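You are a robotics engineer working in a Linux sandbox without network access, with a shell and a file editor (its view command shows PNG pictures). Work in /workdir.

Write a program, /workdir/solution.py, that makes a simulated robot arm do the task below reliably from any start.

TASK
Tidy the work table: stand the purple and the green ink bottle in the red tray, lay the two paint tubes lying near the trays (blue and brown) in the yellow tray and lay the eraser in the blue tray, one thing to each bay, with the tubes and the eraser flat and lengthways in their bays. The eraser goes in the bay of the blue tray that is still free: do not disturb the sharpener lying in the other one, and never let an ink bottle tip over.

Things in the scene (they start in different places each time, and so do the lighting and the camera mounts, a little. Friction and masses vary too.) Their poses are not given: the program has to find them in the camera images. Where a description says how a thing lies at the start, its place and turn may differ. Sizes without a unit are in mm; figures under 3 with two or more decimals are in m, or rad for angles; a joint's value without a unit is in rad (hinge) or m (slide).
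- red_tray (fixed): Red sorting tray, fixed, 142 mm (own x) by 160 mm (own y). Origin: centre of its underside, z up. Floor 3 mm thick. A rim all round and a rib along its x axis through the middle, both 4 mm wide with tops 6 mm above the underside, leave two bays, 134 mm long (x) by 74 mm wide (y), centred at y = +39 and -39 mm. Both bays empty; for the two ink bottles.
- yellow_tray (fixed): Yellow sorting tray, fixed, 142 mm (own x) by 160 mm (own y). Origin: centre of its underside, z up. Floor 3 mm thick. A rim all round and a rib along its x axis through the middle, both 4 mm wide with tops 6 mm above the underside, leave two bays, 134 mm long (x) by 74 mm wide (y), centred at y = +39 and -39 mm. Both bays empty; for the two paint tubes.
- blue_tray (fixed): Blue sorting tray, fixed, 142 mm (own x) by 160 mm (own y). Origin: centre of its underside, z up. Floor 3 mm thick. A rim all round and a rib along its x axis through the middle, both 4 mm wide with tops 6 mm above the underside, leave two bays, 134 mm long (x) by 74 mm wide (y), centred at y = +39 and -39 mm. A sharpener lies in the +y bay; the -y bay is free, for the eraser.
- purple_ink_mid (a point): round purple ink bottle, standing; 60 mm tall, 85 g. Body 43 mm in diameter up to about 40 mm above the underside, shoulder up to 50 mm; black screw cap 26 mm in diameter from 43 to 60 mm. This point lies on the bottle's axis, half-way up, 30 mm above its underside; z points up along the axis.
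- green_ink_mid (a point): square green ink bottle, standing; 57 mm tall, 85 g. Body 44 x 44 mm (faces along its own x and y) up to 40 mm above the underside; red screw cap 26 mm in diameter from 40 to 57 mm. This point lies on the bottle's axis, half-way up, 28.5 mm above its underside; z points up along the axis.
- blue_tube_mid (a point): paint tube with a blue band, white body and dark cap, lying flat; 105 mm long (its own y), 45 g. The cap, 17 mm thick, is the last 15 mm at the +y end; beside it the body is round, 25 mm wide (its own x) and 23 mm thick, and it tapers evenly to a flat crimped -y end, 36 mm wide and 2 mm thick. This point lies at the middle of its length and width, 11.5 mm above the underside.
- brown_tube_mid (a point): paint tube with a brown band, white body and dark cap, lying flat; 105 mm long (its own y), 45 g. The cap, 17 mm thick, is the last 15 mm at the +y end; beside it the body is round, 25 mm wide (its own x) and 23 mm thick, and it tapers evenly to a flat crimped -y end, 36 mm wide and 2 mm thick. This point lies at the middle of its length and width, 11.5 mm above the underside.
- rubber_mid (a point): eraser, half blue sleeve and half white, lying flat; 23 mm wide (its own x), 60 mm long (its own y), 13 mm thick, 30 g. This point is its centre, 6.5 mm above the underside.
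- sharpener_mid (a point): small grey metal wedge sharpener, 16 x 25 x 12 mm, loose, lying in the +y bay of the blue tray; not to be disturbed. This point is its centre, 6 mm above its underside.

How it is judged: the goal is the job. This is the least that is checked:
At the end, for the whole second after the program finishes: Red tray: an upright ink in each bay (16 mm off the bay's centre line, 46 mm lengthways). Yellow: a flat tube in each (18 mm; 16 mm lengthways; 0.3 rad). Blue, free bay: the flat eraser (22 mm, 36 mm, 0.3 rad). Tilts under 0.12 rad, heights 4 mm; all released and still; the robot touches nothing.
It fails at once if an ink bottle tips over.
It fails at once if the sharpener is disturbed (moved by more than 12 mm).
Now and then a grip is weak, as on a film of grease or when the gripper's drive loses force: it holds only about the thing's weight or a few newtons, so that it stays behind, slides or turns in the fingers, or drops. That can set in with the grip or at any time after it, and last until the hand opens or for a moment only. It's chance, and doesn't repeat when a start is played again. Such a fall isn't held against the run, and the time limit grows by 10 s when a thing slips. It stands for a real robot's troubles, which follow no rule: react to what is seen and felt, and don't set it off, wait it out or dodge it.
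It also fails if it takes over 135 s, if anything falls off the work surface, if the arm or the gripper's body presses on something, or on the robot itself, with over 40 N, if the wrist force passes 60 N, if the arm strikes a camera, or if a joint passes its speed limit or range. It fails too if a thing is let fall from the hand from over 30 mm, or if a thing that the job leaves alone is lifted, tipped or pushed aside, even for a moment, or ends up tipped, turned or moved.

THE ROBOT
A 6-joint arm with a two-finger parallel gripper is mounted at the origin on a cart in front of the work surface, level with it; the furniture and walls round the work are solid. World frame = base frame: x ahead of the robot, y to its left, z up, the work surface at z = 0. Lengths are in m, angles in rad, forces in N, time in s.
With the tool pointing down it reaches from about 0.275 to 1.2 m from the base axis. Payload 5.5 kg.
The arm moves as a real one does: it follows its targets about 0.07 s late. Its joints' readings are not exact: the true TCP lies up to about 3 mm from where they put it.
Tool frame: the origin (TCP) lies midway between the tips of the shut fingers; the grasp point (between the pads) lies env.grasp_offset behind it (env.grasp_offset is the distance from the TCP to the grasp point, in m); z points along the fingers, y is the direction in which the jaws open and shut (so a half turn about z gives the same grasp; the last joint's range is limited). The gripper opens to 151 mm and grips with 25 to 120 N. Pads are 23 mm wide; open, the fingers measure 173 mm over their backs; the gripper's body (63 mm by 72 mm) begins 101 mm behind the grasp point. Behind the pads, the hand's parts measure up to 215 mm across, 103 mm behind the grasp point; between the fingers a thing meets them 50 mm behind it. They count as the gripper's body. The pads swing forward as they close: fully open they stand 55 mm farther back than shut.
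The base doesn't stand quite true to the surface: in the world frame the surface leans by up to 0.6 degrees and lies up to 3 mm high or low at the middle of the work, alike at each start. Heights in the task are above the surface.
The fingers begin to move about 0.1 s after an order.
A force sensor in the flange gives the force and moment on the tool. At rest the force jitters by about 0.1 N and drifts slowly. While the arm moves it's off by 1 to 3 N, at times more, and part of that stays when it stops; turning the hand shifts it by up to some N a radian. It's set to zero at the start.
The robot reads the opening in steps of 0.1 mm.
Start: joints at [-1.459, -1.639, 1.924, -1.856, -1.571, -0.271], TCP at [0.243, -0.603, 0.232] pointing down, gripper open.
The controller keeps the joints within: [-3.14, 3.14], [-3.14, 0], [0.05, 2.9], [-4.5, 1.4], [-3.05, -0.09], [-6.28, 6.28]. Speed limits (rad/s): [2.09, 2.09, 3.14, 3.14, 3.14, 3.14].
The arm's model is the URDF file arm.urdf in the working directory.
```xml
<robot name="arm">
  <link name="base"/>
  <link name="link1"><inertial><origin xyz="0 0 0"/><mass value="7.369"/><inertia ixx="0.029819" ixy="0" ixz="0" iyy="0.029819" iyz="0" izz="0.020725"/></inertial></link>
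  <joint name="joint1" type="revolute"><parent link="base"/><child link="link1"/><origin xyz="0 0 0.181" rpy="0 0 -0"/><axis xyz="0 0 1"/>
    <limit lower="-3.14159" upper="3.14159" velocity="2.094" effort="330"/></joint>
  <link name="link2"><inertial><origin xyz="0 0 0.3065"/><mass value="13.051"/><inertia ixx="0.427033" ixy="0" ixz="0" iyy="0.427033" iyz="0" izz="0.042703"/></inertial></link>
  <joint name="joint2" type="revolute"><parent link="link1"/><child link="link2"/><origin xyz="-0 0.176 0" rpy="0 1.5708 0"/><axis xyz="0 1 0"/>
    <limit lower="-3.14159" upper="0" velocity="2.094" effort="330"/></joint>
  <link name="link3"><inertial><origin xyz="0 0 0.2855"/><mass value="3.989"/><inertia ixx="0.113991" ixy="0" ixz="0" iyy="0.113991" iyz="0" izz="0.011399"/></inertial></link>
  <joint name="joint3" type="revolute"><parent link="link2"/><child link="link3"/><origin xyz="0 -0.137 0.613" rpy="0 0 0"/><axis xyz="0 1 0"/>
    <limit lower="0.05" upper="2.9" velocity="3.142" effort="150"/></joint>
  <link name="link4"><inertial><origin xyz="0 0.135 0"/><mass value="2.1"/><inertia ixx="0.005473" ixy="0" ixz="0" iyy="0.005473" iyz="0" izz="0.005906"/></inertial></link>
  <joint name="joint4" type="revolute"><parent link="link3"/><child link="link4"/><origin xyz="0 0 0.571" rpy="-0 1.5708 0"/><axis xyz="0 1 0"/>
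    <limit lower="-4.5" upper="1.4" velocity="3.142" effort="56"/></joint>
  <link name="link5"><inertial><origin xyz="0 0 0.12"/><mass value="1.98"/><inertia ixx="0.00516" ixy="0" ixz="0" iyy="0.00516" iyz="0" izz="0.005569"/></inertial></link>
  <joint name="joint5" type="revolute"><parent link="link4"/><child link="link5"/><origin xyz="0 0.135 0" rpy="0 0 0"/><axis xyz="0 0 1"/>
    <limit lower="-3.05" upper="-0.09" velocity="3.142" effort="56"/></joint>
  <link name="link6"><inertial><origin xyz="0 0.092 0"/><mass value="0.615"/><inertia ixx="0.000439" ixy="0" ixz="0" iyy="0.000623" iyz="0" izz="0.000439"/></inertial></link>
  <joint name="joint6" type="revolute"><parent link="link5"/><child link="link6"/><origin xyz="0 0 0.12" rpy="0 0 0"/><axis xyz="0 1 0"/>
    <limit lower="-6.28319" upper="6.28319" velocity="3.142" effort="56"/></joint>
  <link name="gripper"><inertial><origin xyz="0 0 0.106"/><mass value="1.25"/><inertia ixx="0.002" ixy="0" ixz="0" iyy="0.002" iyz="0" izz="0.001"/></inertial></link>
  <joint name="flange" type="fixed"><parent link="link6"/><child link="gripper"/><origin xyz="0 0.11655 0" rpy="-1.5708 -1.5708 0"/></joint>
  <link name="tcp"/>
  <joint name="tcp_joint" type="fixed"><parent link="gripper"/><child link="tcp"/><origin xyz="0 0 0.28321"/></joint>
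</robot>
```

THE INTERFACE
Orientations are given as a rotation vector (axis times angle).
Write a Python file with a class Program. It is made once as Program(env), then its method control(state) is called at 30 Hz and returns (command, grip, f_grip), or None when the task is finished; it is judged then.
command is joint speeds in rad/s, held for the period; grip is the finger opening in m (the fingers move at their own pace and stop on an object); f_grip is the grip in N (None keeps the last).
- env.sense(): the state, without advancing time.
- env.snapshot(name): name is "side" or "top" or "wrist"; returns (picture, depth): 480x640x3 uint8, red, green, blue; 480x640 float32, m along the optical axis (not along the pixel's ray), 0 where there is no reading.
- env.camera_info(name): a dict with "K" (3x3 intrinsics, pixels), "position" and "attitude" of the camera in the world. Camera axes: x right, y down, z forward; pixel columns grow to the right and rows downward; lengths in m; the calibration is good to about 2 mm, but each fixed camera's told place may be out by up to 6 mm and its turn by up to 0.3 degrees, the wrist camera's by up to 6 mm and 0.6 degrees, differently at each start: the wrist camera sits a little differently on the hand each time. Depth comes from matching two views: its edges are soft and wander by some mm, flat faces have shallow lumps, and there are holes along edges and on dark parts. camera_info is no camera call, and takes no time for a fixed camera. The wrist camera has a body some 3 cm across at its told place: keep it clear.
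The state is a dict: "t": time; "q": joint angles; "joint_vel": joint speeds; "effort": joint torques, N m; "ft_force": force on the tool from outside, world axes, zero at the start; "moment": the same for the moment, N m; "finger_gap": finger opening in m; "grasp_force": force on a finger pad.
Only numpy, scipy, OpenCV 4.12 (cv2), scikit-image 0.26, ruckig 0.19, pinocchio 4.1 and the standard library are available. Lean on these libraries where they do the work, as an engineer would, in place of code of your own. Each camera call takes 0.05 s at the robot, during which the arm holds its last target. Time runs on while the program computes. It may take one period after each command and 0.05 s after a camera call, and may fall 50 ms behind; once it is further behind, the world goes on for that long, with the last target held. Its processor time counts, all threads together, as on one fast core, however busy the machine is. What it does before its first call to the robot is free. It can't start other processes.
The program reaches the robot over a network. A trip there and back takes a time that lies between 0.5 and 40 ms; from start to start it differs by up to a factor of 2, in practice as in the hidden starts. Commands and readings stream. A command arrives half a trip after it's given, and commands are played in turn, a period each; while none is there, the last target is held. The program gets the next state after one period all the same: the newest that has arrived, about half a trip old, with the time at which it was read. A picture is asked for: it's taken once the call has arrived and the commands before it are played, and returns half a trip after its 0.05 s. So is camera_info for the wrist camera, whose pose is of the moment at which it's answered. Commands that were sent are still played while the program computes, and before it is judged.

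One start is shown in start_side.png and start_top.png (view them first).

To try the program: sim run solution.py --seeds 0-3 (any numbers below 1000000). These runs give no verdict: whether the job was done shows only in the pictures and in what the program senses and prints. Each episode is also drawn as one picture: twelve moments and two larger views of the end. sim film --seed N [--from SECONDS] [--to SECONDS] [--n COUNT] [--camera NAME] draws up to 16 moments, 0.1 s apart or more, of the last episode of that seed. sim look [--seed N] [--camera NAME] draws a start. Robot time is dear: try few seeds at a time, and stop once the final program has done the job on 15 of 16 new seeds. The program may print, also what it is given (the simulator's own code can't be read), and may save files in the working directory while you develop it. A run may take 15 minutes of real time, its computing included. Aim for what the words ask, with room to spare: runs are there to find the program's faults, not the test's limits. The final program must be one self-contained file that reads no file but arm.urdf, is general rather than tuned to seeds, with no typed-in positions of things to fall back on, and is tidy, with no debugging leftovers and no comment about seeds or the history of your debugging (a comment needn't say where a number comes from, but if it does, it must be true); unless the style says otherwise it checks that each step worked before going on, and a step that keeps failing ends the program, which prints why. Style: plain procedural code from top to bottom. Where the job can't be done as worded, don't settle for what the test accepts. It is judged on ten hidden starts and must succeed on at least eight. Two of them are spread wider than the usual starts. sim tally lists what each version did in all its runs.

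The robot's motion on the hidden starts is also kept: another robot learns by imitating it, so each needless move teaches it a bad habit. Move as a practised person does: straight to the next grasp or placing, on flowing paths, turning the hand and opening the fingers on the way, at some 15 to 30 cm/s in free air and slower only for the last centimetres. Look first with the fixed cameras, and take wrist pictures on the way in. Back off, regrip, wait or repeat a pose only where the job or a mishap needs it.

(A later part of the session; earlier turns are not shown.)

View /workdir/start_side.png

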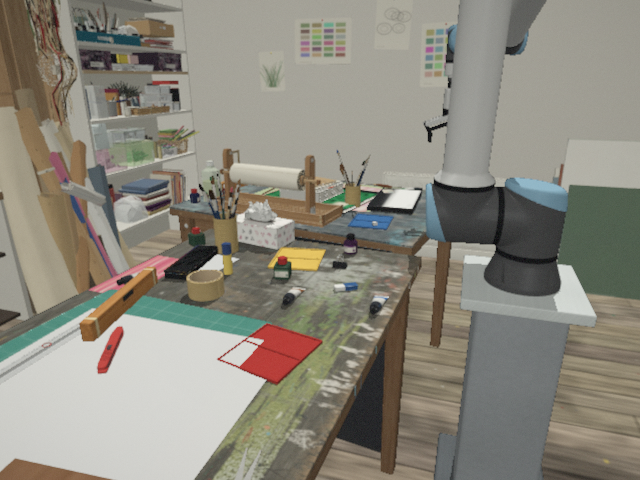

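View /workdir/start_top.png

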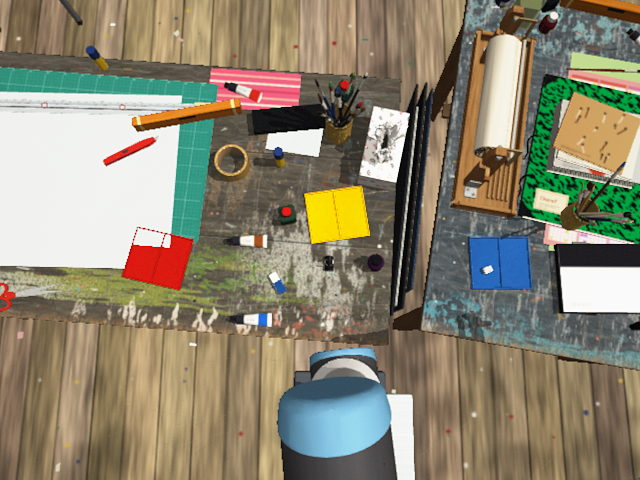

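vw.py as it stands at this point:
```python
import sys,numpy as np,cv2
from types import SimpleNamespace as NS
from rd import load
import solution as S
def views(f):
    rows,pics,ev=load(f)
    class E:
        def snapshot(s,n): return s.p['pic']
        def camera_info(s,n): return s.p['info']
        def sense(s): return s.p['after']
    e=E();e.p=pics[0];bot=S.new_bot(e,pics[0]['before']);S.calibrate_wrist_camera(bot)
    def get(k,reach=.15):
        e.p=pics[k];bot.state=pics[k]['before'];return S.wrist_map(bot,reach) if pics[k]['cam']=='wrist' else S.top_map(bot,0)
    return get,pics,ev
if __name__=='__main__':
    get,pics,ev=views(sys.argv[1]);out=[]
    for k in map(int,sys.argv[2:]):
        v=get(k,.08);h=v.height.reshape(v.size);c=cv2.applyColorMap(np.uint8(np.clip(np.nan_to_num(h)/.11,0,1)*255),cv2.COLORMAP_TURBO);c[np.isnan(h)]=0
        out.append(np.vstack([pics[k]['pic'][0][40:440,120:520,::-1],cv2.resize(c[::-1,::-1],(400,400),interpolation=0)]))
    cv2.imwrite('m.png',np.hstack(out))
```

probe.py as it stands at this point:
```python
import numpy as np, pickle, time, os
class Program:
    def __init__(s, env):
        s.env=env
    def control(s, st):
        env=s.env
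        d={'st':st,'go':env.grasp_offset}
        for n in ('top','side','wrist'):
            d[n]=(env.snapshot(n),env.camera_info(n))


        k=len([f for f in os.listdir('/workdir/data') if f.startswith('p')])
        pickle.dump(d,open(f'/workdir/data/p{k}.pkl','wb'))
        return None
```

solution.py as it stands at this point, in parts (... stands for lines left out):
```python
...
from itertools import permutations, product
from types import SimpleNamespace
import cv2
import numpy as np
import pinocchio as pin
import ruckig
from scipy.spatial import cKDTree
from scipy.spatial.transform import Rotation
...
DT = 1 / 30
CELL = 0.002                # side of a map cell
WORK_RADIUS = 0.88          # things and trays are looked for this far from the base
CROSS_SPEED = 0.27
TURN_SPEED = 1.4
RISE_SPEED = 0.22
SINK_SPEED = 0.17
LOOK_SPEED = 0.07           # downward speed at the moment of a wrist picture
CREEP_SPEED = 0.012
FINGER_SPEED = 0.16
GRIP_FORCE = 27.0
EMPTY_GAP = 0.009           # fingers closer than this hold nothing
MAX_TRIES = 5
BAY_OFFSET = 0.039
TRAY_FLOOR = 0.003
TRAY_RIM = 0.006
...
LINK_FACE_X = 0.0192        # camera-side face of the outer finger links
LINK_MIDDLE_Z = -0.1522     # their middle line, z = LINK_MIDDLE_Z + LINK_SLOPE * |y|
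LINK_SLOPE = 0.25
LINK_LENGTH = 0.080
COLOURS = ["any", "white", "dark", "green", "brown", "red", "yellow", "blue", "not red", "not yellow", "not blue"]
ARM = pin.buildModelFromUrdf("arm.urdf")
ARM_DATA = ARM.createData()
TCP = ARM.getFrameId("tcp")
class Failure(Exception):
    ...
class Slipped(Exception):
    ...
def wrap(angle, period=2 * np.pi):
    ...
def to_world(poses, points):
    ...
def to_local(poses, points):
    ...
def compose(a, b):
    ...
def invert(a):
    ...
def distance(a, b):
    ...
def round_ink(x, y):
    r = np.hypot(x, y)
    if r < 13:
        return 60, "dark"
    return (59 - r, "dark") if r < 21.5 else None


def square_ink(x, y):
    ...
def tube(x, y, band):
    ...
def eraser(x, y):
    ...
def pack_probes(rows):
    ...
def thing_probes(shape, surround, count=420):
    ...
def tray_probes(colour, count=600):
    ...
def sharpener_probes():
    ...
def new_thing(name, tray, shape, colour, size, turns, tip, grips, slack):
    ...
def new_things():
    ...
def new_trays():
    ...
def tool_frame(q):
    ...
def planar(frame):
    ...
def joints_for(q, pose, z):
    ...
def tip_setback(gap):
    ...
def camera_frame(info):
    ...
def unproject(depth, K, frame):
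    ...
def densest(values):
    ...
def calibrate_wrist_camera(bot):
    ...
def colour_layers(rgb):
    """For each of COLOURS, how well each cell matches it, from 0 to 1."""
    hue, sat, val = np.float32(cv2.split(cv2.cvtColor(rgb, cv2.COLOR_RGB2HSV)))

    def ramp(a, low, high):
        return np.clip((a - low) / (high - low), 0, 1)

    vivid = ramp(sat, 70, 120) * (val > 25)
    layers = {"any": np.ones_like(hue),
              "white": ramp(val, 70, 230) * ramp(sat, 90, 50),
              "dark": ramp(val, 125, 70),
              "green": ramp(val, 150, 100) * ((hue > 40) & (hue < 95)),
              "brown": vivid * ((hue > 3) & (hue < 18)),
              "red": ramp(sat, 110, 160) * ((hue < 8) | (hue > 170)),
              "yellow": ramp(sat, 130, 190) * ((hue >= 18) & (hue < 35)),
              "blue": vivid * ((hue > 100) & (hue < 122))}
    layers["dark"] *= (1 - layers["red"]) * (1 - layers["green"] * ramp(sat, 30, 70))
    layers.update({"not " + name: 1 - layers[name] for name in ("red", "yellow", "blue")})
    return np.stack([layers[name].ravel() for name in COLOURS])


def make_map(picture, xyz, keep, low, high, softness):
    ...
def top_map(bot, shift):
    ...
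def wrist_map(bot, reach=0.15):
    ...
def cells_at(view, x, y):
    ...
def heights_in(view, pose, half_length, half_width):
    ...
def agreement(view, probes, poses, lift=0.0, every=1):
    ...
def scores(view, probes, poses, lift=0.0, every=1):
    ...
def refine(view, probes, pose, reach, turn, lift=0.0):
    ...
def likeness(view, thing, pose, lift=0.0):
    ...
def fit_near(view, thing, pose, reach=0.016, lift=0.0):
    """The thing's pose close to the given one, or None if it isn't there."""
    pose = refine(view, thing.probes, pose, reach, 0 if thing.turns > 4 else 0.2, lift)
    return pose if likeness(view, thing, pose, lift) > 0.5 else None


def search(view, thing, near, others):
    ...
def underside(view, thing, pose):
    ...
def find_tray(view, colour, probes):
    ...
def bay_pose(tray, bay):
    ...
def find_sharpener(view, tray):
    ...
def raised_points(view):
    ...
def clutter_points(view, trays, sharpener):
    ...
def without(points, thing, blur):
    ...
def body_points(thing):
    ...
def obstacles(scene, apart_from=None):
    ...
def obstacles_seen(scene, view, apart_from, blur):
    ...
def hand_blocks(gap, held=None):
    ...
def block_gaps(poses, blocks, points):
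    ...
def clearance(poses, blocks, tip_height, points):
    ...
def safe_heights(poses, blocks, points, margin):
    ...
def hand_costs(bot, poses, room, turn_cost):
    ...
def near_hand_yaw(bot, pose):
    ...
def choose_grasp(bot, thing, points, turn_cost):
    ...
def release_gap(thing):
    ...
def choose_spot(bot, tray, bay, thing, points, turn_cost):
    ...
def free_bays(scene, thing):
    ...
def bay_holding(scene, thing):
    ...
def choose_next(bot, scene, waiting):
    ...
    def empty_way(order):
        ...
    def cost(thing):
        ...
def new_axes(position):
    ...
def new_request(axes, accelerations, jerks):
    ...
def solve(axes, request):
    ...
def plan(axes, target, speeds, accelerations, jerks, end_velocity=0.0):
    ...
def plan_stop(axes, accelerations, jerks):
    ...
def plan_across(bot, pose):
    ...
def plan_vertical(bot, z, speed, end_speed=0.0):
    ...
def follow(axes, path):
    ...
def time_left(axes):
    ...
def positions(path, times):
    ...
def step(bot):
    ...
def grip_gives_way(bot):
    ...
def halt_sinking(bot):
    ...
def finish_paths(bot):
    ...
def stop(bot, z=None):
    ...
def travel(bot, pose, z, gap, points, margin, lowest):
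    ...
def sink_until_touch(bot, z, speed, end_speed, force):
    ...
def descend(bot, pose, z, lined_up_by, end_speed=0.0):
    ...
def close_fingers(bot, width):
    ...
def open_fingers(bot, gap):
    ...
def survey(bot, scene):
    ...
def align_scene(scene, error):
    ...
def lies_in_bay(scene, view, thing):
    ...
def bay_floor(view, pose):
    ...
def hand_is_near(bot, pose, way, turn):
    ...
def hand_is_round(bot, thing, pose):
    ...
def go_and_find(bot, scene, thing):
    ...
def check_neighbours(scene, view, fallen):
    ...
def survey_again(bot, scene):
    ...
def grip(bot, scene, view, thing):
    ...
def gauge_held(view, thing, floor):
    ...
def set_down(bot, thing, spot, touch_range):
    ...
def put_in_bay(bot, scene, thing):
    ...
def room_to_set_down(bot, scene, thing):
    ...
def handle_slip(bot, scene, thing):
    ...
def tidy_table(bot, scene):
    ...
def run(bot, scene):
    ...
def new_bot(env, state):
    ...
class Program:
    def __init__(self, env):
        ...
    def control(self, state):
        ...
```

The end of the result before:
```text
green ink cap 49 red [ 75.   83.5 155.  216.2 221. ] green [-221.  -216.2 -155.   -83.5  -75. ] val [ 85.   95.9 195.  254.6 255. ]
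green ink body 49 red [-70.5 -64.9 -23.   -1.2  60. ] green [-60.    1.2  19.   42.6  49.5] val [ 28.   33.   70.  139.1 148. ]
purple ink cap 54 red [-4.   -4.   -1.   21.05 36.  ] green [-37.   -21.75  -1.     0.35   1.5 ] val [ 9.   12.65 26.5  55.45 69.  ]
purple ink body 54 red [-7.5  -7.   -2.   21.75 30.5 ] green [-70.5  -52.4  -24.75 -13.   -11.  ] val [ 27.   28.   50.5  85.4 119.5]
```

```bash
cd /workdir; python - <<'E'
s=open('solution.py').read()
def rep(a,b):
    global s
    assert s.count(a)==1,a
    s=s.replace(a,b)
rep('''    layers["dark"] *= (1 - layers["red"]) * (1 - layers["green"] * ramp(sat, 30, 70))
''','')
rep('"dark": ramp(val, 125, 70),','"dark": ramp(val, 130, 75) * ramp(r - np.maximum(g, b), 65, 40) * ramp(g - np.maximum(r, b), 12, 4),')
rep('    hue, sat, val = np','    r, g, b = np.float32(cv2.split(rgb))\n    hue, sat, val = np')
rep('return (59 - r, "dark") if','return (59 - r, "any") if')
rep('"red": ramp(sat, 110, 160) * ((hue < 8) | (hue > 170))','"red": vivid * ramp(r - np.maximum(g, b), 25, 45) * ((hue < 8) | (hue > 170))')
open('solution.py','w').write(s)
E
cat > replay.py <<'E'
from vw import *
import glob
T={t.name:t for t in S.new_things()};W={};TOP={}
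for f in sorted(glob.glob('logs/*.st')):
    get,pics,ev=views(f);k=None
    class E:
        def snapshot(s,n): return pics[1]['pic']
        def camera_info(s,n): return pics[1]['info']
        def sense(s): return pics[0]['before']
    P=S.Program(E());S.survey(P.bot,P.scene)
    for t in P.scene.things: TOP.setdefault(t.name,[]).append(S.likeness(P.scene.top,t,t.pose))
    for i,e in enumerate(ev):
        if e[1]=='wrist_map': k=e[3][2];t=e[0]
        if e[1]=='likeness' and k and e[0]==t and (e[3][2]>.8 or ('19603231' in f and e[3][2]>.4)) and not('19304686' in f and t>9):
            v=get(k,.12);th=T[e[3][0]];p=np.array(e[3][1]);b,_=S.underside(v,th,p);lift=max(0,b-v.table_z) if b is not None else 0
            q=S.refine(v,th.probes,p,.008,.2,lift);l=S.likeness(v,th,q,lift);W.setdefault(th.name,[]).append(l)
            if l<.7: print(f,k,th.name,l)
            if th.name=='green ink' and lift<.006: W.setdefault('green as purple',[]).append(S.likeness(v,T['purple ink'],S.refine(v,T['purple ink'].probes,p,.016,0)))
            k=None
for D in (TOP,W):
    for n,a in D.items(): print(n,len(a),np.round(np.percentile(a,[0,5,50,100]),2))
E
python replay.py;python t_top.py 'data/p*.pkl' | cut -c45-140
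```

```text
logs/19603231_2314.st 3 green ink 0.6346262693405151
green ink 20 [0.61 0.68 0.82 0.91]
purple ink 20 [0.68 0.68 0.85 0.95]
blue tube 20 [0.83 0.88 0.94 0.99]
brown tube 20 [0.68 0.85 0.97 1.  ]
eraser 20 [0.93 0.95 0.97 0.99]
green ink 49 [0.63 1.   1.   1.  ]
green as purple 36 [0.   0.2  0.24 0.37]
purple ink 54 [0.98 1.   1.   1.  ]
blue tube 52 [0.97 0.99 1.   1.  ]
brown tube 44 [0.95 1.   1.   1.  ]
eraser 42 [0.99 0.99 1.   1.  ]
] [(0.78, 0.78), (0.95, 0.84), (0.96, 0.92), (0.95, 0.92), (0.9, 0.88)] [0.91, 0.88, 0.93]
] [(0.78, 0.75), (0.93, 0.83), (0.9, 0.9), (0.87, 0.88), (0.99, 0.86)] [0.93, 0.92, 0.89]
8] [(0.71, 0.71), (0.65, 0.77), (1.0, 0.9), (0.89, 0.89), (0.88, 0.88)] [0.91, 0.88, 0.91]
8] [(0.83, 0.78), (0.76, 0.76), (0.96, 0.91), (0.99, 0.92), (0.95, 0.91)] [0.93, 0.89, 0.9]
] [(0.72, 0.75), (0.85, 0.79), (0.95, 0.9), (0.99, 0.93), (0.91, 0.89)] [0.91, 0.92, 0.92]
] [(0.78, 0.79), (0.78, 0.81), (0.91, 0.89), (0.93, 0.91), (0.99, 0.91)] [0.9, 0.87, 0.93]
] [(0.77, 0.75), (0.85, 0.82), (0.94, 0.9), (0.96, 0.93), (0.96, 0.93)] [0.93, 0.9, 0.96]
] [(0.78, 0.77), (0.9, 0.82), (0.97, 0.91), (1.0, 0.9), (0.84, 0.87)] [0.92, 0.94, 0.96]
 [(0.81, 0.76), (0.87, 0.84), (0.94, 0.91), (1.0, 0.92), (0.96, 0.89)] [0.93, 0.93, 0.81]
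] [(0.7, 0.76), (0.87, 0.82), (0.98, 0.91), (0.97, 0.9), (0.93, 0.89)] [0.89, 0.9, 0.92]
] [(0.74, 0.77), (0.82, 0.81), (0.99, 0.92), (0.92, 0.91), (0.97, 0.89)] [0.91, 0.9, 0.91]
] [(0.77, 0.75), (0.66, 0.75), (0.94, 0.92), (0.93, 0.91), (0.91, 0.9)] [0.89, 0.88, 0.91]
```

```bash
cd /workdir; python - <<'E'
s=open('solution.py').read()
def rep(a,b):
    global s
    assert s.count(a)==1,a
    s=s.replace(a,b)
rep('likeness(view, thing, pose, lift) > 0.5 else','likeness(view, thing, pose, lift) > 0.68 - 1.3 * view.softness else')
rep('''    """The thing's pose close to the given one, or None if it isn't there."""''','''    """The thing's pose close to the given one, or None if it isn't there. A softer map may match less well."""''')
open('solution.py','w').write(s)
E
mkdir -p old; mv data/p*.pkl old/; sed -i "s/k=len(.*/k=str(time.time_ns())/" probe.py; sim run probe.py --seeds 100-123 | tail -1; python t_top.py 'data/p*.pkl' | cut -c26-; python -c "
import cv2,numpy as np
a=[cv2.resize(cv2.imread(f'm{i}.png'),None,fx=.55,fy=.55,interpolation=cv2.INTER_AREA) for i in range(4)]
cv2.imwrite('m.png',np.vstack([np.hstack(a[:2]),np.hstack(a[2:])]))"
```

View /workdir/m.png

```bash
cd /workdir; sed -n '/^# -* obstacles/,/^# -* the job/p' solution.py
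```

```bash
cd /workdir; sed -n '/^# -* the job/,$p' solution.py; awk 'length>120' solution.py; wc solution.py
```

```text
24 run
.pkl 0.82 [  76.545   -5.119 -228.206] [(0.89, 0.79), (0.94, 0.83), (0.96, 0.91), (0.93, 0.9), (0.97, 0.9)] [0.87, 0.92, 0.91]
.pkl 0.76 [  81.352   -6.536 -221.807] [(0.82, 0.77), (0.79, 0.79), (0.98, 0.92), (0.85, 0.85), (1.0, 0.87)] [0.91, 0.91, 0.9]
.pkl 0.68 [  81.394   -8.46  -223.867] [(0.85, 0.78), (0.8, 0.79), (0.92, 0.9), (0.94, 0.9), (0.93, 0.89)] [0.88, 0.95, 0.75]
.pkl 0.77 [  82.522   -5.574 -222.737] [(0.83, 0.75), (0.76, 0.8), (0.98, 0.92), (0.98, 0.91), (1.0, 0.9)] [0.92, 0.93, 0.94]
.pkl 0.71 [  81.81    -4.295 -222.024] [(0.79, 0.8), (0.92, 0.82), (0.94, 0.92), (0.97, 0.9), (0.95, 0.9)] [0.93, 0.91, 0.92]
.pkl 0.84 [  79.014   -7.278 -225.494] [(0.81, 0.73), (0.69, 0.78), (0.98, 0.91), (0.98, 0.94), (0.96, 0.89)] [0.93, 0.84, 0.94]
.pkl 0.69 [  77.846  -11.164 -222.747] [(0.84, 0.79), (0.73, 0.79), (0.98, 0.93), (0.98, 0.9), (0.95, 0.88)] [0.86, 0.92, 0.93]
.pkl 0.67 [  78.537   -6.466 -221.77 ] [(0.8, 0.73), (0.92, 0.82), (0.95, 0.9), (0.95, 0.9), (0.93, 0.87)] [0.94, 0.91, 0.85]
.pkl 0.78 [  83.064   -5.329 -226.355] [(0.8, 0.76), (0.88, 0.82), (0.9, 0.89), (0.96, 0.92), (0.99, 0.91)] [0.89, 0.89, 0.92]
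.pkl 0.77 [  82.206   -5.955 -220.471] [(0.77, 0.74), (0.66, 0.8), (0.91, 0.89), (0.99, 0.91), (0.99, 0.93)] [0.92, 0.95, 0.91]
.pkl 0.78 [  77.651  -11.576 -223.001] [(0.77, 0.73), (0.83, 0.82), (0.97, 0.93), (0.9, 0.91), (0.98, 0.91)] [0.93, 0.96, 0.89]
.pkl 0.75 [  80.981   -6.996 -223.094] [(0.81, 0.75), (0.86, 0.8), (0.97, 0.89), (1.0, 0.93), (0.97, 0.91)] [0.91, 0.92, 0.8]
.pkl 0.7 [  78.236   -9.335 -222.579] [(0.77, 0.76), (0.81, 0.8), (0.99, 0.93), (0.99, 0.92), (1.0, 0.91)] [0.93, 0.88, 0.93]
.pkl 0.71 [  73.92    -6.636 -223.479] [(0.67, 0.75), (0.89, 0.83), (0.99, 0.9), (0.96, 0.91), (0.92, 0.88)] [0.9, 0.9, 0.91]
.pkl 0.73 [  81.113   -5.898 -226.787] [(0.78, 0.75), (0.84, 0.81), (0.97, 0.92), (0.94, 0.9), (0.98, 0.92)] [0.9, 0.94, 0.9]
.pkl 0.74 [  77.208   -5.621 -229.597] [(0.87, 0.78), (0.82, 0.79), (0.94, 0.89), (0.97, 0.91), (0.97, 0.9)] [0.9, 0.92, 0.92]
.pkl 0.7 [  76.887   -6.323 -228.604] [(0.8, 0.74), (0.84, 0.81), (0.98, 0.86), (0.96, 0.92), (0.98, 0.84)] [0.9, 0.91, 0.88]
.pkl 0.76 [  74.553   -2.766 -224.967] [(0.68, 0.73), (0.9, 0.79), (0.96, 0.91), (0.95, 0.91), (0.96, 0.91)] [0.94, 0.93, 0.94]
.pkl 0.71 [  83.856   -7.277 -220.358] [(0.53, 0.74), (0.78, 0.76), (0.96, 0.92), (0.98, 0.9), (0.93, 0.91)] [0.9, 0.91, 0.93]
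.pkl 0.75 [  78.151   -4.057 -225.625] [(0.75, 0.77), (0.69, 0.78), (0.96, 0.92), (0.97, 0.93), (0.98, 0.9)] [0.91, 0.85, 0.94]
.pkl 0.68 [  75.046   -9.534 -221.401] [(0.88, 0.76), (0.9, 0.81), (0.9, 0.89), (0.97, 0.9), (0.93, 0.87)] [0.93, 0.95, 0.87]
.pkl 0.68 [  78.194   -2.984 -225.061] [(0.83, 0.76), (0.78, 0.79), (0.9, 0.87), (0.95, 0.92), (0.96, 0.91)] [0.95, 0.94, 0.92]
tube lying flat
.pkl 0.5 [  80.661   -6.745 -226.597] [(0.67, 0.72), (0.79, 0.83)] [0.9, 0.95, 0.88]
.pkl 0.67 [  79.608   -5.115 -221.092] [(0.78, 0.76), (0.94, 0.84), (0.95, 0.92), (0.94, 0.91), (0.91, 0.91)] [0.91, 0.88, 0.9]
```

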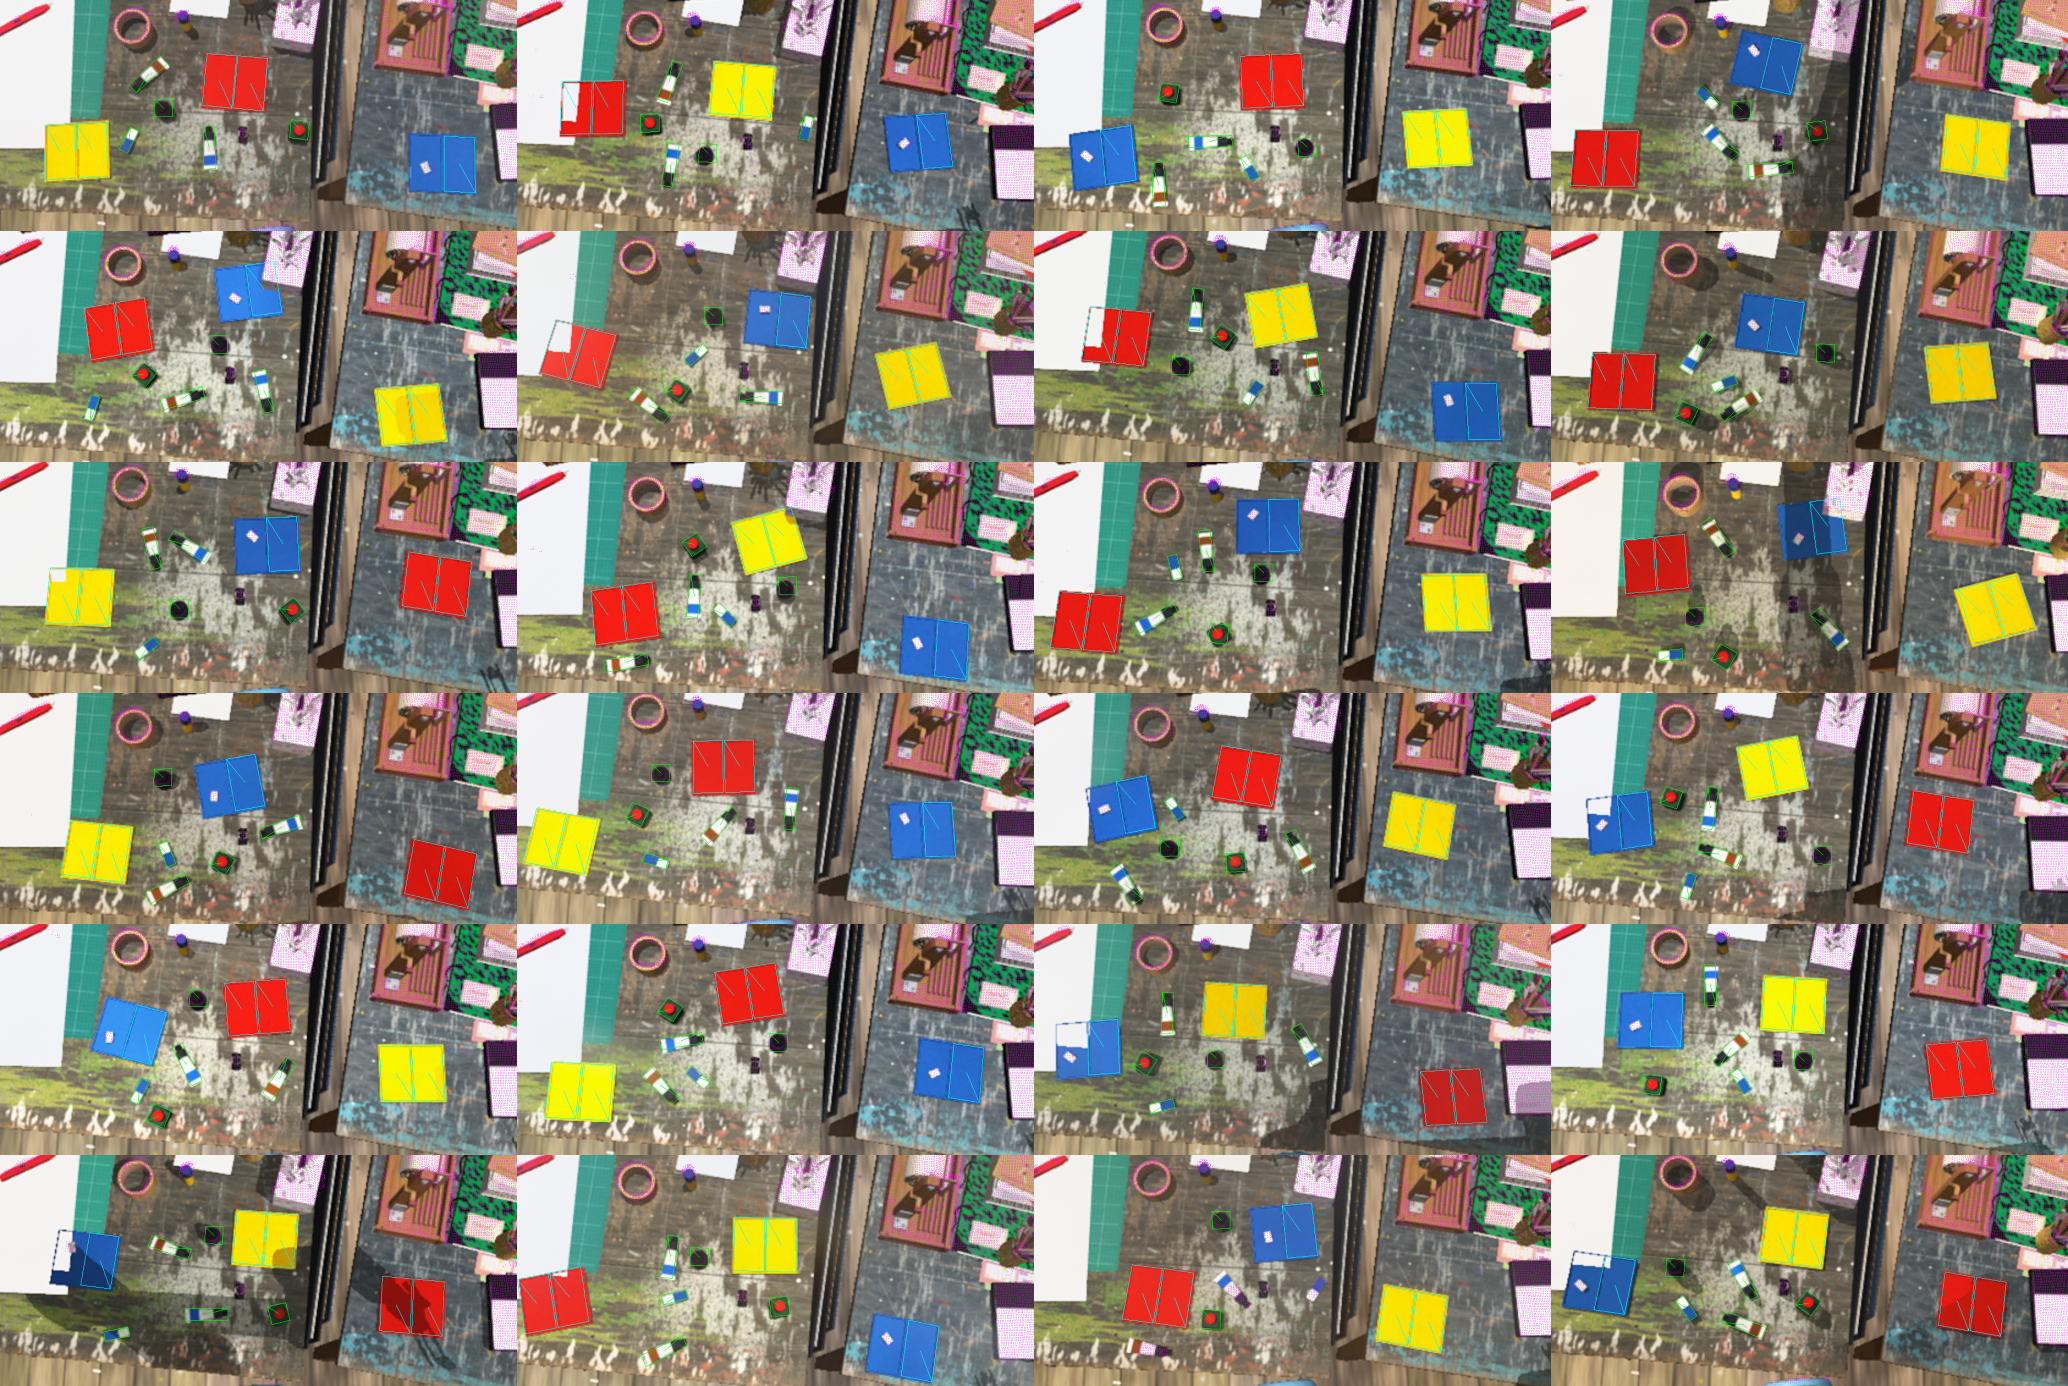

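```text
# ---------------------------------------------------------------- obstacles

def raised_points(view):
    """Rows of (x, y, height) for all that stands up from the table."""
    height = cv2.dilate(np.nan_to_num(view.height).reshape(view.size), np.ones((2, 2), np.uint8))[::2, ::2].ravel()
    xy = view.xy.reshape(*view.size, 2)[::2, ::2].reshape(-1, 2) - np.float32(CELL / 2)
    return np.c_[xy, height][height > 0.009]


def clutter_points(view, trays, sharpener):
    """The raised points of a top map. In the trays low ones are lumps in the depth, so the sharpener is drawn in."""
    points = raised_points(view)
    for tray in trays:
        x, y = to_local(tray.pose, points)
        points = points[(abs(x) > 0.078) | (abs(y) > 0.087) | (points[:, 2] > 0.02)]
    round_sharpener = np.array(list(product(np.linspace(-0.012, 0.012, 5), repeat=2)))
    return np.vstack([points, np.c_[(*to_world(sharpener, round_sharpener), np.full(25, 0.015))]])


def without(points, thing, blur):
    """The points that are farther than blur from the thing."""
    return points[cKDTree(body_points(thing)[:, :2]).query(points[:, :2], distance_upper_bound=blur)[0] > blur]


def body_points(thing):
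    body = thing.probes.height > 0
    return np.c_[(*to_world(thing.pose, thing.probes.xy[body]), thing.probes.height[body])]


def obstacles(scene, apart_from=None):
    return np.vstack([scene.clutter] + [body_points(t) for t in scene.things if t is not apart_from])


def obstacles_seen(scene, view, apart_from, blur):
    """The obstacles on a wrist map, and those known before where it shows nothing."""
    known = obstacles(scene, apart_from)
    unseen = cv2.erode(np.uint8(np.isnan(view.z)).reshape(view.size), np.ones((5, 5), np.uint8)).ravel() > 0
    hidden = unseen[cells_at(view, known[:, 0], known[:, 1])]
    return np.vstack([without(raised_points(view), apart_from, blur), known[hidden]])


def hand_blocks(gap, held=None):
    """The hand as upright blocks without tops: centre x, y, half sizes x, y, and bottom above the fingertips."""
    blocks = [(0, 0, 0.020, gap / 2 + 0.033, 0.052), (0, 0, 0.036, 0.045, 0.115),
              (0.080, 0, 0.022, 0.025, 0.190), (0, 0, 0.065, 0.065, 0.280)]
    for side in (1, -1):
        blocks += [(0, side * (gap / 2 + 0.006), 0.012, 0.006, 0), (0, side * (gap / 2 + 0.011), 0.013, 0.011, 0.030)]
    if held:
        blocks.append((held.in_hand[0], 0, held.length / 2, held.width / 2 + 0.002, -held.below_tcp))
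    return np.float32(blocks)


def block_gaps(poses, blocks, points):
    """For each block: how far each point lies outside it sideways at each pose, and its height above the bottom."""
    poses = np.asarray(poses)
    within = np.where(points[:, 2] > 0.15, 0.13, 0.09)
    points = np.float32(points[cKDTree(poses[:, :2]).query(points[:, :2], distance_upper_bound=0.13)[0] < within])
    x, y = to_local(poses, points)
    for cx, cy, half_x, half_y, bottom in blocks:
        tall = points[:, 2] > bottom - 0.02
        dx, dy = abs(x[:, tall] - cx) - half_x, abs(y[:, tall] - cy) - half_y
        yield np.where((dx > 0) & (dy > 0), np.hypot(dx, dy), np.maximum(dx, dy)), points[tall, 2] - bottom


def clearance(poses, blocks, tip_height, points):
    """The room round the hand at each pose, with its fingertips at the given height."""
    return np.min([np.maximum(aside, tip_height - over).min(axis=1, initial=0.05)
                   for aside, over in block_gaps(poses, blocks, points)], axis=0)


def safe_heights(poses, blocks, points, margin):
    """The lowest TCP height at each pose that passes well clear of the obstacles."""
    return margin + np.max([np.where(aside < 0.018, over, -1).max(axis=1, initial=-1)
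                            for aside, over in block_gaps(poses, blocks, points)], axis=0)


# ---------------------------------------------------------------- choosing

def hand_costs(bot, poses, room, turn_cost):
    """What speaks against each hand pose: little room, a long turn, a wound-up wrist."""
    yaws = np.asarray(poses)[:, 2]
    cramp = (np.maximum(0.013 - room, 0) / 0.004) ** 2
    return cramp + turn_cost * abs(yaws - bot.across.position[2]) + 50 * (abs(yaws) > 4)


def near_hand_yaw(bot, pose):
    yaw = bot.across.position[2]
    return np.r_[pose[:2], yaw + wrap(pose[2] - yaw)]


def choose_grasp(bot, thing, points, turn_cost):
    """The best hand pose and finger opening for the thing."""
    choices = list(product(thing.grips, np.arange(thing.turns) * 2 * np.pi / thing.turns))
    poses = [near_hand_yaw(bot, compose(thing.pose, [along, 0, turn])) for along, turn in choices]
    off_centre = np.array([along != thing.grips[0] for along, _ in choices])
    grasps = []
    for spare, narrow_cost in ((0.012, 0), (0.009, 0.7), (0.006, 2.5)):
        gap = thing.width + 2 * spare
        room = clearance(poses, hand_blocks(gap), thing.tip, points)
        costs = hand_costs(bot, poses, room, turn_cost) + off_centre + narrow_cost
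        best = np.argmin(costs)
        grasps.append(SimpleNamespace(pose=poses[best], gap=gap, room=room[best], cost=costs[best]))
    return min(grasps, key=lambda grasp: grasp.cost)


def release_gap(thing):
    return thing.width + 0.014


def choose_spot(bot, tray, bay, thing, points, turn_cost):
    """The best hand pose to set the thing down in a bay: in its middle, unless something is in the way."""
    turns = np.arange(min(thing.turns, 12)) * 2 * np.pi / min(thing.turns, 12)
    blocks = hand_blocks(release_gap(thing), thing)
    hand_on_thing = invert(thing.in_hand)
    for shares in ([0], [-0.8, -0.4, 0, 0.4, 0.8]):
        choices = np.array(list(product(shares, shares, [0] if thing.is_ink else shares[::2], turns)))
        offsets = choices[:, :3] * np.minimum(thing.slack, 1) + choices[:, 3:] * [0, 0, 1]
        poses = [near_hand_yaw(bot, compose(compose(bay_pose(tray, bay), o), hand_on_thing)) for o in offsets]
        room = clearance(poses, blocks, TRAY_FLOOR + thing.below_tcp, points)
        costs = hand_costs(bot, poses, room, turn_cost) + 1.5 * (choices[:, :3] ** 2).sum(axis=1)
        best = np.argmin(costs)
        if room[best] > 0.011:
            break
    return poses[best]


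def free_bays(scene, thing):
    taken = [other.bay for other in scene.things if other.tray == thing.tray and other is not thing]
    return [bay for bay in scene.trays[thing.tray].bays if bay not in taken]


def bay_holding(scene, thing):
    """The free bay in which the thing lies as it should, or None."""
    for bay in free_bays(scene, thing):
        along, across, turn = compose(invert(bay_pose(scene.trays[thing.tray], bay)), thing.pose)
        if np.all(np.abs([along, across, wrap(turn, np.pi)]) < thing.slack):
            return bay
    return None


def choose_next(bot, scene, waiting):
    """The thing to start with for the shortest round, unless it's hemmed in."""
    def empty_way(order):
        starts = [bot.across.position] + [scene.trays[thing.tray].pose for thing in order]
        return sum(distance(start, thing.pose) for start, thing in zip(starts, order))

    def cost(thing):
        way = min(empty_way(order) for order in permutations(waiting) if order[0] is thing)
        return way + 0.1 * choose_grasp(bot, thing, obstacles(scene, thing), 0.3).cost

    return min(waiting, key=lambda thing: (thing.blocked, cost(thing)))


# ---------------------------------------------------------------- moving

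def new_axes(position):
    """A group of coordinates that follows one jerk-limited path."""
    rest = [0.0] * len(position)
    return SimpleNamespace(planner=ruckig.Ruckig(len(position)), position=np.array(position), velocity=rest,
                           acceleration=rest, path=None, clock=0.0)


def new_request(axes, accelerations, jerks):
    request = ruckig.InputParameter(len(axes.position))
    request.current_position, request.current_velocity = list(axes.position), axes.velocity
    request.current_acceleration = axes.acceleration
    request.max_acceleration, request.max_jerk = accelerations, jerks
    request.synchronization = ruckig.Synchronization.Phase
    return request


def solve(axes, request):
    path = ruckig.Trajectory(len(axes.position))
    axes.planner.calculate(request, path)
    return path


def plan(axes, target, speeds, accelerations, jerks, end_velocity=0.0):
    request = new_request(axes, accelerations, jerks)
    request.target_position, request.target_velocity = [float(t) for t in target], [end_velocity] * len(target)
    request.max_velocity = speeds
    return solve(axes, request)


def plan_stop(axes, accelerations, jerks):
    request = new_request(axes, accelerations, jerks)
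    request.control_interface = ruckig.ControlInterface.Velocity
    return solve(axes, request)


def plan_across(bot, pose):
    way = abs(pose[:2] - bot.across.position[:2])
    speed = CROSS_SPEED * max(way.max() / max(np.hypot(*way), 1e-9), 0.7)
    return plan(bot.across, pose, [speed, speed, TURN_SPEED], [0.7, 0.7, 4.0], [4.0, 4.0, 25.0])


def plan_vertical(bot, z, speed, end_speed=0.0):
    return plan(bot.vertical, [z], [speed], [0.7], [5.0], -min(end_speed, speed))


def follow(axes, path):
    axes.path, axes.clock = path, 0.0


def time_left(axes):
    return max(axes.path.duration - axes.clock, 0.0) if axes.path else 0.0


def positions(path, times):
    return np.array([path.at_time(min(t, path.duration))[0] for t in times])


def step(bot):
    """Advance along the paths for one period, and keep watch on what the fingers hold."""
    for axes in (bot.across, bot.vertical):
        if axes.path:
            axes.clock += DT
            position, axes.velocity, axes.acceleration = axes.path.at_time(axes.clock)
            axes.position = np.array(position)
    speeds = (joints_for(bot.q, bot.across.position, bot.vertical.position[0]) - bot.q) / DT
    speeds /= max(1.0, np.max(abs(speeds) / (0.85 * ARM.velocityLimit)))
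    bot.q = bot.q + speeds * DT
    yield speeds, bot.gap, GRIP_FORCE
    bot.forces = bot.forces[-14:] + [bot.state["ft_force"][2]]
    if bot.held and bot.watching and grip_gives_way(bot):
        raise Slipped


def grip_gives_way(bot):
    """Whether the fingers are closing further, or have just lost their force."""
    was_firm, bot.firm = bot.firm, bot.state["grasp_force"] > 0.35 * GRIP_FORCE
    return bot.state["finger_gap"] < bot.held_gap - 0.003 or (was_firm and not bot.firm)


def halt_sinking(bot):
    """Hold the height at which the arm now is, though its target is already lower."""
    bot.vertical = new_axes([tool_frame(bot.state["q"])[2, 3] + 0.0002])


def finish_paths(bot):
    while time_left(bot.across) or time_left(bot.vertical):
        yield from step(bot)


def stop(bot, z=None):
    """Brake to rest, at height z if one is given."""
    follow(bot.across, plan_stop(bot.across, [2.5, 2.5, 10.0], [30.0, 30.0, 120.0]))
    follow(bot.vertical, plan_stop(bot.vertical, [1.2], [12.0]) if z is None else plan_vertical(bot, z, RISE_SPEED))
    yield from finish_paths(bot)


def travel(bot, pose, z, gap, points, margin, lowest):
    """Rise, cross and sink in one arch over the obstacles, to arrive at the pose at height z or more, still
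    sinking. The fingers go to the gap on the way. The hand doesn't go sideways below the height lowest."""
    across = plan_across(bot, pose)
    times = np.linspace(0, across.duration, int(across.duration / 0.06) + 2)
    blocks = hand_blocks(max(gap, min(bot.state["finger_gap"], 0.07)), bot.held)
    floor = np.maximum(safe_heights(positions(across, times), blocks, points, margin), lowest)
    z = max(z, floor[-1])
    crest = max(floor.max() + 0.005, z + min(0.018, 0.008 + 0.02 * across.duration))
    excess = bot.vertical.position[0] - crest
    speed = np.clip(excess / max(across.duration - 0.5, DT), 0.03, SINK_SPEED) if excess > 0 else RISE_SPEED
    follow(bot.vertical, plan_vertical(bot, crest, speed))
    under_way = np.maximum(times, 0.15)                       # it has barely moved sideways before then
    while np.any(positions(bot.vertical.path, bot.vertical.clock + under_way)[:, 0] < floor):
        yield from step(bot)

    follow(bot.across, across)
    while True:
        if bot.across.clock > 0.15:
            bot.gap = gap
        sink = plan_vertical(bot, z, SINK_SPEED, LOOK_SPEED)
        to_come = np.maximum(times - bot.across.clock, 0)
        clear = np.all((positions(sink, to_come)[:, 0] > floor - 0.002) | (to_come == 0))
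        if clear and sink.duration >= time_left(bot.across) - 0.1 and bot.vertical.velocity[0] < 0.03:
            break
        yield from step(bot)
    bot.gap = gap
    follow(bot.vertical, sink)
    while time_left(bot.vertical) > DT / 2:
        yield from step(bot)


def sink_until_touch(bot, z, speed, end_speed, force):
    """Sink to height z. If something pushes back with this force, stop there and return True. A move that ends
    at rest returns just ahead of its end, as the fingers take that long to answer."""
    follow(bot.vertical, plan_vertical(bot, z, speed, end_speed))
    free = np.median(bot.forces)
    while time_left(bot.vertical) > (DT if end_speed else 0.08):
        yield from step(bot)
        if bot.forces[-1] - free > force:
            halt_sinking(bot)
            return True
    return False


def descend(bot, pose, z, lined_up_by, end_speed=0.0):
    """Go down to height z, getting over the pose before the height lined_up_by. True if it met something."""
    follow(bot.across, plan_across(bot, pose))
    speed = np.clip((bot.vertical.position[0] - lined_up_by) / max(time_left(bot.across), DT), 0.01, SINK_SPEED)
    follow(bot.vertical, plan_vertical(bot, z, speed, end_speed))
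    while time_left(bot.across) > 0.1 and time_left(bot.vertical) > DT:
        yield from step(bot)
    return (yield from sink_until_touch(bot, z, SINK_SPEED, end_speed, 8.0))


def close_fingers(bot, width):
    """Close on a thing of this width, slowly for the last millimetres, until the fingers stand still."""
    bot.gap = width + 0.005
    gaps = [bot.state["finger_gap"]]
    for count in range(60):
        yield from step(bot)
        gaps.append(bot.state["finger_gap"])
        if bot.state["grasp_force"] > 3 or bot.gap < width - 0.008:
            bot.gap = 0.0
        elif count * DT * FINGER_SPEED > gaps[0] - width - 0.010:
            bot.gap -= 0.06 * DT
        if bot.gap == 0 and len(gaps) > 3 and gaps[-3] - gaps[-1] < 0.0006:
            break
    return gaps[-1]


def open_fingers(bot, gap):
    bot.held, bot.gap = None, gap
    for _ in range(45):
        yield from step(bot)
        if bot.state["finger_gap"] > gap - 0.002:
            return
    raise Failure("the fingers don't open")


# ---------------------------------------------------------------- the job
```

```text
# ---------------------------------------------------------------- the job

def survey(bot, scene):
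    """Find the things and the clutter with the top camera, and the trays too if they aren't known yet."""
    view = scene.top = top_map(bot, 0 if scene.top_error is None else scene.top_error)
    for colour, tray in scene.trays.items():
        if tray.pose is None:
            tray.pose = find_tray(view, colour, tray.probes)
    blue = scene.trays["blue"]
    if scene.sharpener is None:
        scene.sharpener = find_sharpener(view, blue)
        blue.bays = (-1 if scene.sharpener[1] > 0 else 1,)
    middle = np.mean([tray.pose for tray in scene.trays.values()], axis=0)
    scene.clutter = clutter_points(view, scene.trays.values(), compose(blue.pose, scene.sharpener))
    for thing in scene.things:
        if thing.bay is None:
            near = middle if thing.pose is None else thing.pose
            thing.pose, thing.lost = search(view, thing, near, scene.things), False
            if thing.pose is None:
                raise Failure(f"can't find the {thing.name}" + (" standing" if thing.is_ink else " lying flat"))
        scene.clutter = without(scene.clutter, thing, 0.010 + 0.2 * thing.height)


def align_scene(scene, error):
    """Move all that the top camera found by the error that the wrist camera has shown it to have."""
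    for item in [*scene.things, *scene.trays.values()]:
        item.pose[:2] += error
    scene.clutter[:, :2] += error
    scene.top_error = error


def lies_in_bay(scene, view, thing):
    """The bay in which the thing lies flat on the floor, or None."""
    bay = bay_holding(scene, thing)
    if bay is None:
        return None
    base, slope = underside(view, thing, thing.pose)
    floor = bay_floor(view, bay_pose(scene.trays[thing.tray], bay))
    return bay if base is not None and abs(base - floor) < 0.003 and abs(slope) < 0.09 else None


def bay_floor(view, pose):
    """World z of the floor of a bay."""
    z = heights_in(view, pose, 0.062, 0.032)
    if len(z) < 30:
        raise Failure("can't see the floor of the bay")
    return float(np.median(z[z < np.percentile(z, 10) + 0.003]))


def hand_is_near(bot, pose, way, turn):
    return distance(pose, bot.across.position) < way and abs(pose[2] - bot.across.position[2]) < turn


def hand_is_round(bot, thing, pose):
    """Whether the fingers stand open beside the thing, ready for this grasp."""
    return bot.vertical.position[0] < thing.height + 0.01 and bot.gap > thing.width and hand_is_near(bot, pose, 0.006, 0.15)


def go_and_find(bot, scene, thing):
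    """Go over the thing and find it with the wrist camera. Returns the map, or None if it isn't there."""
    grasp = choose_grasp(bot, thing, obstacles(scene, thing), 0.5)
    if thing.lost:
        over = np.r_[thing.pose[:2], bot.across.position[2]]
        yield from travel(bot, over, thing.height + 0.07, grasp.gap, obstacles(scene), 0.02, 0.04)
    elif not hand_is_round(bot, thing, grasp.pose):
        yield from travel(bot, grasp.pose, thing.height + 0.045, grasp.gap, obstacles(scene), 0.018, 0.03)

    view = wrist_map(bot, 0.2 if thing.lost else 0.12)
    pose = None if thing.lost else fit_near(view, thing, thing.pose)
    if pose is None:
        pose = search(view, thing, thing.pose, scene.things)
    elif scene.top_error is None:
        align_scene(scene, pose[:2] - thing.pose[:2])
    if pose is None:
        return None
    if thing.lost:
        check_neighbours(scene, view, thing)
    thing.pose, thing.lost = pose, False
    return view


def check_neighbours(scene, view, fallen):
    """Look again at the things that a fallen one may have pushed."""
    for thing in scene.things:
        if thing is not fallen and distance(thing.pose, fallen.pose) < 0.12:
            pose = fit_near(view, thing, thing.pose)
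            if pose is not None:
                thing.pose = pose
                thing.bay = thing.bay and bay_holding(scene, thing)


def survey_again(bot, scene):
    """Take the arm out of the top camera's view and find the things anew."""
    yield from travel(bot, near_hand_yaw(bot, bot.home), bot.home_z, 0.07, obstacles(scene), 0.03, 0.1)
    yield from stop(bot)
    survey(bot, scene)


def grip(bot, scene, view, thing):
    """Go down to the thing and close the fingers on it. bot.held tells whether that worked."""
    grasp = choose_grasp(bot, thing, obstacles_seen(scene, view, thing, 0.008), 3.0)
    base, _ = underside(view, thing, thing.pose)
    thing.blocked = grasp.room < 0.001 or base is None
    if thing.blocked:
        print(f"no clear way to the {thing.name}")
        return
    ground = np.concatenate([heights_in(view, compose(grasp.pose, [0, side * (grasp.gap / 2 + 0.003), 0]), 0.012, 0.009)
                             for side in (1, -1)] + [[base]])
    tips = max(base + thing.tip, np.percentile(ground[ground < base + 0.009], 90) + 0.0025)
    clear_z = base + thing.height + 0.008
    if hand_is_round(bot, thing, grasp.pose):
        clear_z = tips - 0.02
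    elif bot.vertical.position[0] < clear_z + 0.01 or not hand_is_near(bot, grasp.pose, 0.03, 0.5):
        yield from travel(bot, grasp.pose, thing.height + 0.03, grasp.gap, obstacles(scene), 0.018, 0.03)
    bot.gap = grasp.gap
    if (yield from descend(bot, grasp.pose, tips - tip_setback(thing.width), clear_z)):
        print(f"the fingers met something on the way down to the {thing.name}")
        thing.lost = True
        return

    gap = yield from close_fingers(bot, thing.width)
    if abs(gap - thing.width) > 0.007:
        print(f"the fingers closed to {1000 * gap:.0f} mm, which isn't the {thing.name}")
        yield from open_fingers(bot, grasp.gap)
        thing.lost = True
        return
    thing.in_hand = compose(invert(grasp.pose), thing.pose)
    thing.below_tcp = bot.vertical.position[0] - base
    bot.held, bot.held_gap, bot.firm, bot.gripped_at, bot.ground_z = thing, gap, True, grasp.pose, base


def gauge_held(view, thing, floor):
    """See how the thing sits in the fingers. Returns two TCP heights between which it will touch the floor."""
    thing.pose = compose(view.hand, thing.in_hand)
    as_gripped = floor + thing.below_tcp
    base, _ = underside(view, thing, thing.pose)
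    if base is None:
        return as_gripped + 0.02, as_gripped
    pose = fit_near(view, thing, thing.pose, 0.008, base - floor + TRAY_FLOOR)
    if pose is not None:
        thing.in_hand[0] = compose(invert(view.hand), pose)[0]
        thing.pose = compose(view.hand, thing.in_hand)
    base, slope = underside(view, thing, thing.pose)
    level = as_gripped if base is None else view.hand_z - base + floor
    first = level + abs(slope) * thing.length / 2
    if pose is None:
        return min(max(first + 0.008, as_gripped + 0.012), view.hand_z), as_gripped
    return min(first + 0.002, view.hand_z), level + 0.0002


def set_down(bot, thing, spot, touch_range):
    """Lower the thing at the spot, feeling for the floor over the last millimetres, and let go."""
    high, low = touch_range
    touched = False
    if bot.vertical.position[0] > high + 0.001 or not hand_is_near(bot, spot, 0.001, 0.02):
        touched = yield from descend(bot, spot, high, high + 0.008, CREEP_SPEED)
    if not touched and bot.vertical.position[0] > low:
        yield from sink_until_touch(bot, low, CREEP_SPEED, 0, 3.0)
    thing.pose = compose(bot.across.position, thing.in_hand)
    yield from open_fingers(bot, release_gap(thing))


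def put_in_bay(bot, scene, thing):
    """Carry the thing to its bay, set it down and check how it lies."""
    tray = scene.trays[thing.tray]
    bay = max(free_bays(scene, thing), key=lambda bay: distance(bay_pose(tray, bay), bot.gripped_at))
    points = obstacles(scene, thing)
    spot = choose_spot(bot, tray, bay, thing, points, 0.5)
    yield from travel(bot, spot, thing.below_tcp + 0.03, 0.0, points, 0.025, bot.ground_z + thing.below_tcp + 0.018)

    view = wrist_map(bot)
    tray.pose = refine(view, tray.probes, tray.pose, 0.009, 0.03)
    touch_range = gauge_held(view, thing, bay_floor(view, bay_pose(tray, bay)))
    spot = choose_spot(bot, tray, bay, thing, obstacles_seen(scene, view, thing, 0.012), 3.0)
    yield from set_down(bot, thing, spot, touch_range)

    view = wrist_map(bot, 0.11)
    pose = fit_near(view, thing, thing.pose, 0.008)
    if pose is None:
        thing.lost = True
    else:
        thing.pose = pose
        thing.bay = lies_in_bay(scene, view, thing)
    if thing.bay is None:
        print(f"the {thing.name} doesn't lie as it should")


def room_to_set_down(bot, scene, thing):
    """Whether there is free table under the hand."""
    here = bot.across.position
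    patch = np.float32(list(product(np.linspace(-0.025, 0.025, 5) + np.linspace(-0.5, 0.5, 5) * thing.length,
                                    np.linspace(-0.045, 0.045, 5))))
    on_table = np.all(scene.top.height[cells_at(scene.top, *to_world(here, patch))] > -0.012)
    blocks = hand_blocks(release_gap(thing), thing)
    return on_table and clearance([here], blocks, thing.below_tcp, obstacles(scene, thing))[0] > 0.006


def handle_slip(bot, scene, thing):
    """Brake, so that the thing can only fall straight. If it's still held, set it down to grip it anew, or
    carry on as it now hangs where there is no room for that."""
    at_start = distance(bot.across.position, bot.gripped_at) < 0.008
    bot.watching = False
    if bot.vertical.velocity[0] < 0:
        halt_sinking(bot)
    yield from stop(bot)
    gaps = []
    while len(gaps) < 3 or gaps[-3] - gaps[-1] > 0.001:
        yield from step(bot)
        gaps.append(bot.state["finger_gap"])
    thing.pose = compose(bot.across.position, thing.in_hand)

    if gaps[-1] < EMPTY_GAP:
        print(f"the {thing.name} slipped out of the fingers")
        bot.held, thing.lost = None, True
    else:
        view = wrist_map(bot, 0.11)
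        ground = bot.ground_z if at_start else view.table_z
        high, low = gauge_held(view, thing, ground)
        rim = 0 if at_start else TRAY_RIM
        if at_start or low + rim > view.hand_z or room_to_set_down(bot, scene, thing):
            print(f"weak grip on the {thing.name}; setting it down")
            yield from set_down(bot, thing, bot.across.position, (min(high + rim, view.hand_z), low))
        else:
            print(f"weak grip on the {thing.name}; carrying on as it hangs")
            bot.held_gap, thing.below_tcp = gaps[-1], high - ground - 0.002
    bot.watching = True


def tidy_table(bot, scene):
    calibrate_wrist_camera(bot)
    survey(bot, scene)
    thing = None
    while waiting := [other for other in scene.things if other.bay is None]:
        if thing is None or thing.bay or thing.blocked:
            thing = choose_next(bot, scene, waiting)
        thing.tries += 1
        if thing.tries > MAX_TRIES:
            raise Failure(f"{MAX_TRIES} tries at the {thing.name} have failed")
        view = yield from go_and_find(bot, scene, thing)
        if view is None:
            print(f"the {thing.name} isn't under the hand; looking for it from above")
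            yield from survey_again(bot, scene)
            continue
        thing.bay = lies_in_bay(scene, view, thing)
        if thing.bay is None:
            yield from grip(bot, scene, view, thing)
        while bot.held:
            try:
                yield from put_in_bay(bot, scene, thing)
            except Slipped:
                yield from handle_slip(bot, scene, thing)
    print("all five things are in their bays")


def run(bot, scene):
    try:
        yield from tidy_table(bot, scene)
    except Failure as reason:
        print("giving up:", reason)
    bot.watching = False
    yield from stop(bot, max(bot.vertical.position[0], 0.09))


def new_bot(env, state):
    tool = tool_frame(state["q"])
    return SimpleNamespace(env=env, state=state, q=np.array(state["q"]), home=planar(tool), home_z=tool[2, 3],
                           across=new_axes(planar(tool)), vertical=new_axes([tool[2, 3]]),
                           gap=state["finger_gap"], held=None, watching=True, forces=[0.0])


class Program:
    def __init__(self, env):
        self.scene = SimpleNamespace(things=new_things(), trays=new_trays(), sharpener=None, clutter=None,
                                     top_error=None)
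        self.bot = new_bot(env, env.sense())
        self.commands = run(self.bot, self.scene)

    def control(self, state):
        self.bot.state = state
        return next(self.commands, None)
    """size: length, width where gripped, height. turns: like grasps in a full turn. tip: height of the fingertips above the
    return bot.vertical.position[0] < thing.height + 0.01 and bot.gap > thing.width and hand_is_near(bot, pose, 0.006, 0.15)
 1082  6099 49081 solution.py
```

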